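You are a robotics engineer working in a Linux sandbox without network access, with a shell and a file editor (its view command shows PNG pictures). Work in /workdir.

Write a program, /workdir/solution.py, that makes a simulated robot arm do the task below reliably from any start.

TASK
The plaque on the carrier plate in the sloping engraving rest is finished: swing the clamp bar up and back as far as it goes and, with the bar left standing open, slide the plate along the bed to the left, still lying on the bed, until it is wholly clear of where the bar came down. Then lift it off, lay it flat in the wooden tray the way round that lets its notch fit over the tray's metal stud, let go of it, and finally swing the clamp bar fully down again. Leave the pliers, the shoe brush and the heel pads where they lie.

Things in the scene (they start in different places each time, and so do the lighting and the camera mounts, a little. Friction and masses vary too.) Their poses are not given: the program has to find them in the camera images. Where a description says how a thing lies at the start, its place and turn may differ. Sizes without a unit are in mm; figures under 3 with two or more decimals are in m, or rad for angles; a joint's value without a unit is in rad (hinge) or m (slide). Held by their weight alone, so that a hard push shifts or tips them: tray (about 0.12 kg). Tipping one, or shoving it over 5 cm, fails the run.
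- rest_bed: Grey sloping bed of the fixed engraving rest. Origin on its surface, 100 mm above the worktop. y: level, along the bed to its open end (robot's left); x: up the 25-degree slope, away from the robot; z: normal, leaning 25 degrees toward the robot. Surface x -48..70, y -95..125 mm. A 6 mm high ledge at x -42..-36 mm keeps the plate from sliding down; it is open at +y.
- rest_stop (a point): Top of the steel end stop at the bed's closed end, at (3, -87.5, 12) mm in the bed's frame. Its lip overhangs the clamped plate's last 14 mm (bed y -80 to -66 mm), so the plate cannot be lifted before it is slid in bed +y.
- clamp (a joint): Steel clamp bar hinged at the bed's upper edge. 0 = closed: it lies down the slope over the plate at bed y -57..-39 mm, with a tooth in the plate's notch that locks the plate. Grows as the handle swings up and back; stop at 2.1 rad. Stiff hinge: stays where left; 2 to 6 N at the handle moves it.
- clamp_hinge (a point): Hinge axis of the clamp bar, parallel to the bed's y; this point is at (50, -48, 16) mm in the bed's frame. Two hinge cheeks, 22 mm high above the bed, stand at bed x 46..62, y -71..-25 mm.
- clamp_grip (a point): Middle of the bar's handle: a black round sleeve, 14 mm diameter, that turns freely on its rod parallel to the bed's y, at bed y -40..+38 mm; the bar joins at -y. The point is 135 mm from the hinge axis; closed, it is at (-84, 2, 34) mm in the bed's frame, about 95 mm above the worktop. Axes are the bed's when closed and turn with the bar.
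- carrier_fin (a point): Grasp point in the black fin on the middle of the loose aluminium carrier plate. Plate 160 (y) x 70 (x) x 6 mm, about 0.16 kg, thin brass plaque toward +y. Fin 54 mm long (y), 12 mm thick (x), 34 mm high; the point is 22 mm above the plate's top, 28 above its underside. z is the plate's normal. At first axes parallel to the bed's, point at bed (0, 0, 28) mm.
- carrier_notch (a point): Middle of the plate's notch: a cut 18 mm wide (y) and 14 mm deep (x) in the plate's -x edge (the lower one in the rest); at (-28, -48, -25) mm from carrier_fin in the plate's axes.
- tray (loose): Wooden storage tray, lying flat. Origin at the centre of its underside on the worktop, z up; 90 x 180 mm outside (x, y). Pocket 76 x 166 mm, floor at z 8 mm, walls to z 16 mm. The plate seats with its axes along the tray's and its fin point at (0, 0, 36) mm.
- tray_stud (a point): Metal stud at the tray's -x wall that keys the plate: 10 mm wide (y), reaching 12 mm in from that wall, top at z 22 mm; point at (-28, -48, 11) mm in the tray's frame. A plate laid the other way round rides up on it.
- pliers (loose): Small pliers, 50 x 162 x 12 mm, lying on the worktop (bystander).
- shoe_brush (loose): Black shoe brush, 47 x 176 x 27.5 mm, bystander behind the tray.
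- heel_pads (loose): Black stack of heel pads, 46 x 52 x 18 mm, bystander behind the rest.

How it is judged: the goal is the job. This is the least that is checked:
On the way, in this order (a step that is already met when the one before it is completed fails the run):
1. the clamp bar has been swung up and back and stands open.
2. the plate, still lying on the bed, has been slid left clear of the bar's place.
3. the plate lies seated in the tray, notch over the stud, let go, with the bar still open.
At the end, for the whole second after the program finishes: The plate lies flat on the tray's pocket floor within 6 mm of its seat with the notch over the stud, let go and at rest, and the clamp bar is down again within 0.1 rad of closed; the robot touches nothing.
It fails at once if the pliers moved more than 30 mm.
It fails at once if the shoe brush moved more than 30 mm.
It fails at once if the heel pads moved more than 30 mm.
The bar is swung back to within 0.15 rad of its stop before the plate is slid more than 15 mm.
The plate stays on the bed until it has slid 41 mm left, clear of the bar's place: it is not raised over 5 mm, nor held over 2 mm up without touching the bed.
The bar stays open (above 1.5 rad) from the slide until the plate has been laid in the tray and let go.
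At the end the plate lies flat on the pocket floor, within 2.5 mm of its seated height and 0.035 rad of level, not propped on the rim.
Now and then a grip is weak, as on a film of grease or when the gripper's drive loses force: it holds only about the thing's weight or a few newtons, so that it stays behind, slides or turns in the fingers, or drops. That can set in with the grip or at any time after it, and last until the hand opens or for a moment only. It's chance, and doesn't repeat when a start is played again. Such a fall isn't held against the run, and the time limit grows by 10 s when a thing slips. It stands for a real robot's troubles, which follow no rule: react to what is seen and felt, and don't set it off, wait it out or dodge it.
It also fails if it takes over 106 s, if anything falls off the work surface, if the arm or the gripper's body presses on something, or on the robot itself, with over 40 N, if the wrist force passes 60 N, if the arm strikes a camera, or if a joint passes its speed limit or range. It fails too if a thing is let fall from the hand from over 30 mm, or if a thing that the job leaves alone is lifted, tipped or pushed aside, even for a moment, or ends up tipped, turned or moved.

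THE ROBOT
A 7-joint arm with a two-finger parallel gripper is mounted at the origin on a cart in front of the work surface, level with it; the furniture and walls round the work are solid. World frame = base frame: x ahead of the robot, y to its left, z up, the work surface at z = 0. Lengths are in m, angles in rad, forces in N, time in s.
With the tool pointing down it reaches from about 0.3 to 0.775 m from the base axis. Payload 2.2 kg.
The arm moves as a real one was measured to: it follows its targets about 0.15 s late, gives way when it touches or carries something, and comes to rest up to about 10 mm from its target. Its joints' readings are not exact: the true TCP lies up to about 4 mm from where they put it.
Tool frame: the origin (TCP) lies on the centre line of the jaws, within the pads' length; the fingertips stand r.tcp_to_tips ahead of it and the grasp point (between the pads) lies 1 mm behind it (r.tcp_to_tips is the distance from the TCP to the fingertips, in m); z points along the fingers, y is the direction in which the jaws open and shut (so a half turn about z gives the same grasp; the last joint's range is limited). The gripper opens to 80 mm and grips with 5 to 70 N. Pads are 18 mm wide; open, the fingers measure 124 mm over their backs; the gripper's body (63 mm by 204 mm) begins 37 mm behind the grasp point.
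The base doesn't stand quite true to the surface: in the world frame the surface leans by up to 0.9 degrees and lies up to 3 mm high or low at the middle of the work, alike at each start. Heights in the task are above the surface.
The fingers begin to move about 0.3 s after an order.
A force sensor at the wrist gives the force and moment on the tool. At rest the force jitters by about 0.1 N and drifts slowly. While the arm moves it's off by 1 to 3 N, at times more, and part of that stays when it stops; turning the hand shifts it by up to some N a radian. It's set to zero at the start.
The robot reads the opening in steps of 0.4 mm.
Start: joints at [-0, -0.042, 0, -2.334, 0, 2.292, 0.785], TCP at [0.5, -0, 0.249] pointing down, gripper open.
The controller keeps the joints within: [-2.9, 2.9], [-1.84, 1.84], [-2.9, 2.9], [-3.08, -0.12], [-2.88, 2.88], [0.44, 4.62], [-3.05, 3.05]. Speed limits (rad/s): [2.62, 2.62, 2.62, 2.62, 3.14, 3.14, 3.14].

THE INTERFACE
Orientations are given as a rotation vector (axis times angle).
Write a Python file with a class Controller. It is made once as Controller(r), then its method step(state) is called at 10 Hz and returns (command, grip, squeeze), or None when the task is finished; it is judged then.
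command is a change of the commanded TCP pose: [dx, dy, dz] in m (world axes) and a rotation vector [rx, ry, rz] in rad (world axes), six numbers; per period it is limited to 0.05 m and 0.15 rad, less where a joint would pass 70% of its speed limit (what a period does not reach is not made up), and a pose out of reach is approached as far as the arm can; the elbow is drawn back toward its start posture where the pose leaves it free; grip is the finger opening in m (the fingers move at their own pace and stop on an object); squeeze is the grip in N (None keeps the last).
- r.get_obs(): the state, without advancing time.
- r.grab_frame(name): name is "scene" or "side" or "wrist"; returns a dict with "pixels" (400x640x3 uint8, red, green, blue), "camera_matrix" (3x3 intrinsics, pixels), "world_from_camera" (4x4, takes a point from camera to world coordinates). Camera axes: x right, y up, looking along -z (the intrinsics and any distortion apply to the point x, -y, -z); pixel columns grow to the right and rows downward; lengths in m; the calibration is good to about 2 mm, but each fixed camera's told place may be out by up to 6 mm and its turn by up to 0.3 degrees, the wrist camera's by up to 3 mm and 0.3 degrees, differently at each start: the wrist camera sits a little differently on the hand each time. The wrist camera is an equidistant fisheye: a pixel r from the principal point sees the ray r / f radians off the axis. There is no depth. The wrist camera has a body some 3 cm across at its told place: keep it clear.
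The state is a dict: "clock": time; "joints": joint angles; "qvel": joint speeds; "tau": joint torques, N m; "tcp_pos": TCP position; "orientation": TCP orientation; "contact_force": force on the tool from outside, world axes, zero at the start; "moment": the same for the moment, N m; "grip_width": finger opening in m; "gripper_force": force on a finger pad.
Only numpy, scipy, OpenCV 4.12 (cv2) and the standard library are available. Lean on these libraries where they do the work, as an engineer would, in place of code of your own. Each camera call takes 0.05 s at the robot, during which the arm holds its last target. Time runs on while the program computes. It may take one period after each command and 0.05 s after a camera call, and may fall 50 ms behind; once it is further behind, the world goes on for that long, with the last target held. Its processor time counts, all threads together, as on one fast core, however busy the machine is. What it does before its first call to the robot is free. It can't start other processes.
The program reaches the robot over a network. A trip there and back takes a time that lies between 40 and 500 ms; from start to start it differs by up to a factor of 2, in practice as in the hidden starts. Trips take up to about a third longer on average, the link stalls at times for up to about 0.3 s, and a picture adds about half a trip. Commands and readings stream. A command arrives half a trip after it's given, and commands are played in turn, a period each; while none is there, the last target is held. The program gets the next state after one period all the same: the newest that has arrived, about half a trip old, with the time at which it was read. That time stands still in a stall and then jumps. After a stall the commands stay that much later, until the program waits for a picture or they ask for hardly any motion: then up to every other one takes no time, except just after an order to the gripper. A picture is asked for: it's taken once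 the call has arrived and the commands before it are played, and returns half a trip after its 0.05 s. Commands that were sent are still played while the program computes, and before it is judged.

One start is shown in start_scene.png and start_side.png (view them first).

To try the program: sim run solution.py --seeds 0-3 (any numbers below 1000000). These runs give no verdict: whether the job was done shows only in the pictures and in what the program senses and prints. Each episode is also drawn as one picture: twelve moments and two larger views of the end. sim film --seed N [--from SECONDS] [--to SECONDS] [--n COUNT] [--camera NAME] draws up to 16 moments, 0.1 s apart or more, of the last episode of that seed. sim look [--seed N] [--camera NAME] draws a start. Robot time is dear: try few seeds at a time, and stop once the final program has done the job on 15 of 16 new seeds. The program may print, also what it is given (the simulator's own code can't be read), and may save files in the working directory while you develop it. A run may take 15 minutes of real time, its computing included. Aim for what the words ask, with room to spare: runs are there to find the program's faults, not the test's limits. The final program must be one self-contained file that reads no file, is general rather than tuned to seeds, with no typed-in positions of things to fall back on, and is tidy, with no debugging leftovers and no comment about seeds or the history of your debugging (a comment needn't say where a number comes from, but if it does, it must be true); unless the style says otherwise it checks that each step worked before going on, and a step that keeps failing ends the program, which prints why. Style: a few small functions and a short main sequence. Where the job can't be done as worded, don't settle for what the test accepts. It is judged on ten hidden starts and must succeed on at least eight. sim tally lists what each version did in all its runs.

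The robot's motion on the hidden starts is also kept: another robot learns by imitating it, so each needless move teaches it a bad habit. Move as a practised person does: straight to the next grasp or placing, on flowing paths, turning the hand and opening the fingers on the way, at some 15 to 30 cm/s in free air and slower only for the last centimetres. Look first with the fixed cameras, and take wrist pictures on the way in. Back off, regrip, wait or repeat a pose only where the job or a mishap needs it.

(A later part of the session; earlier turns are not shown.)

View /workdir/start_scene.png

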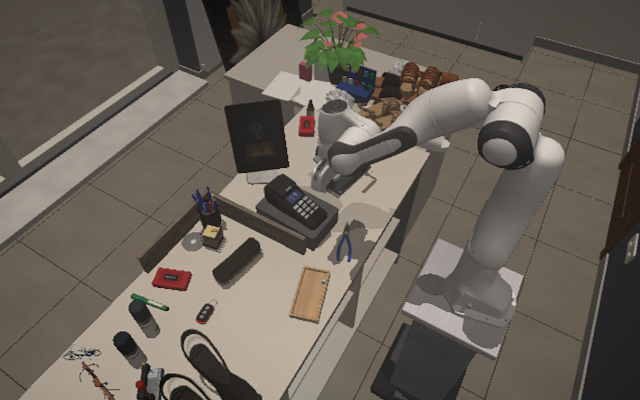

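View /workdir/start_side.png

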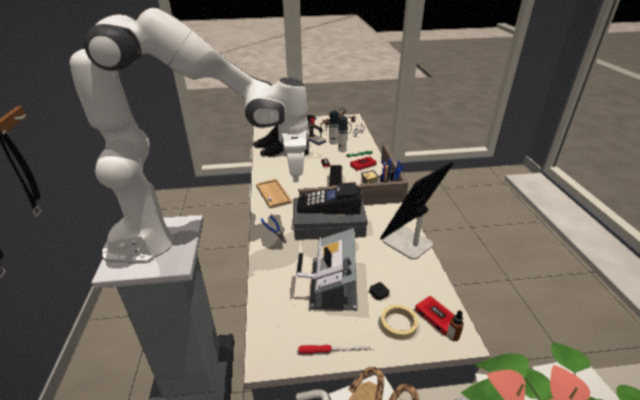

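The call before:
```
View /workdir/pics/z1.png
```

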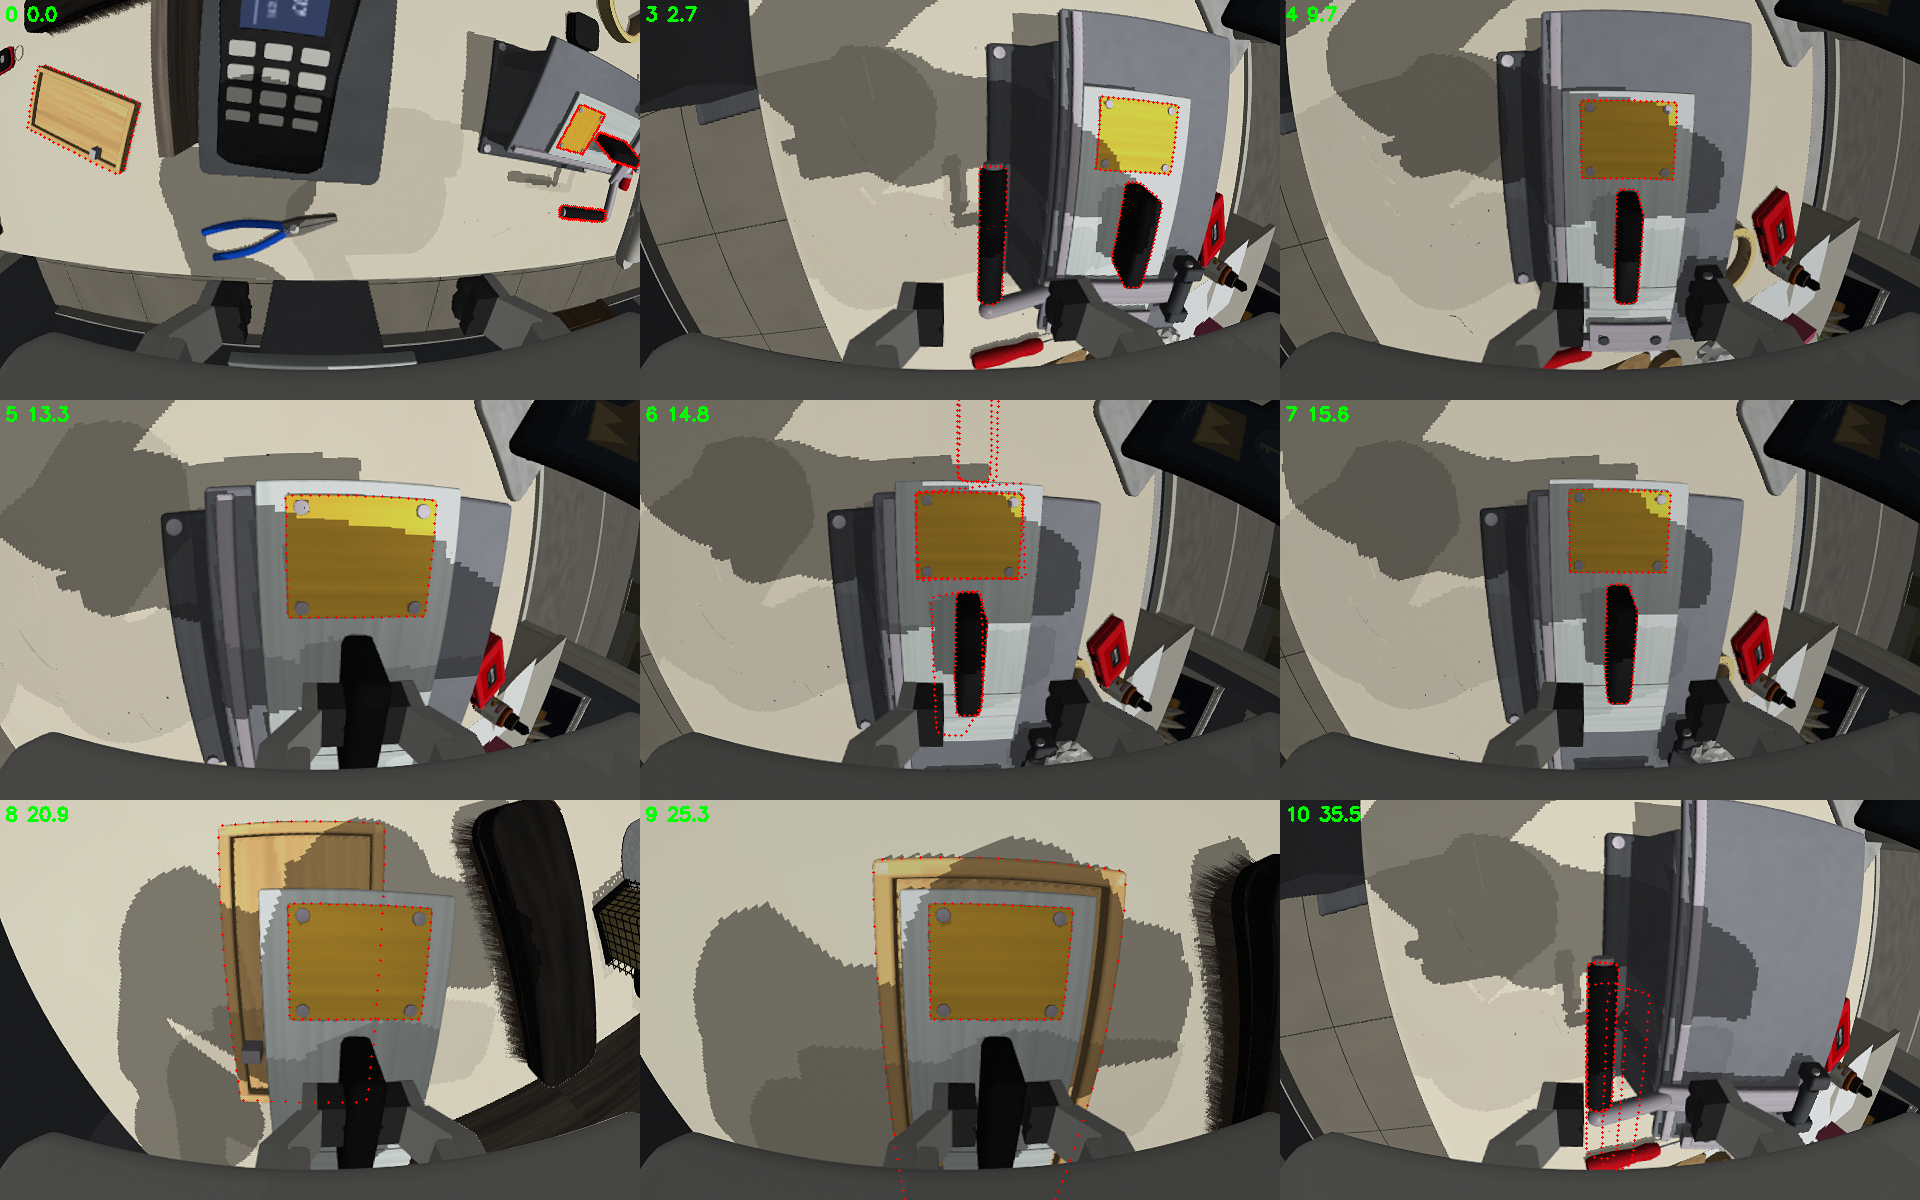

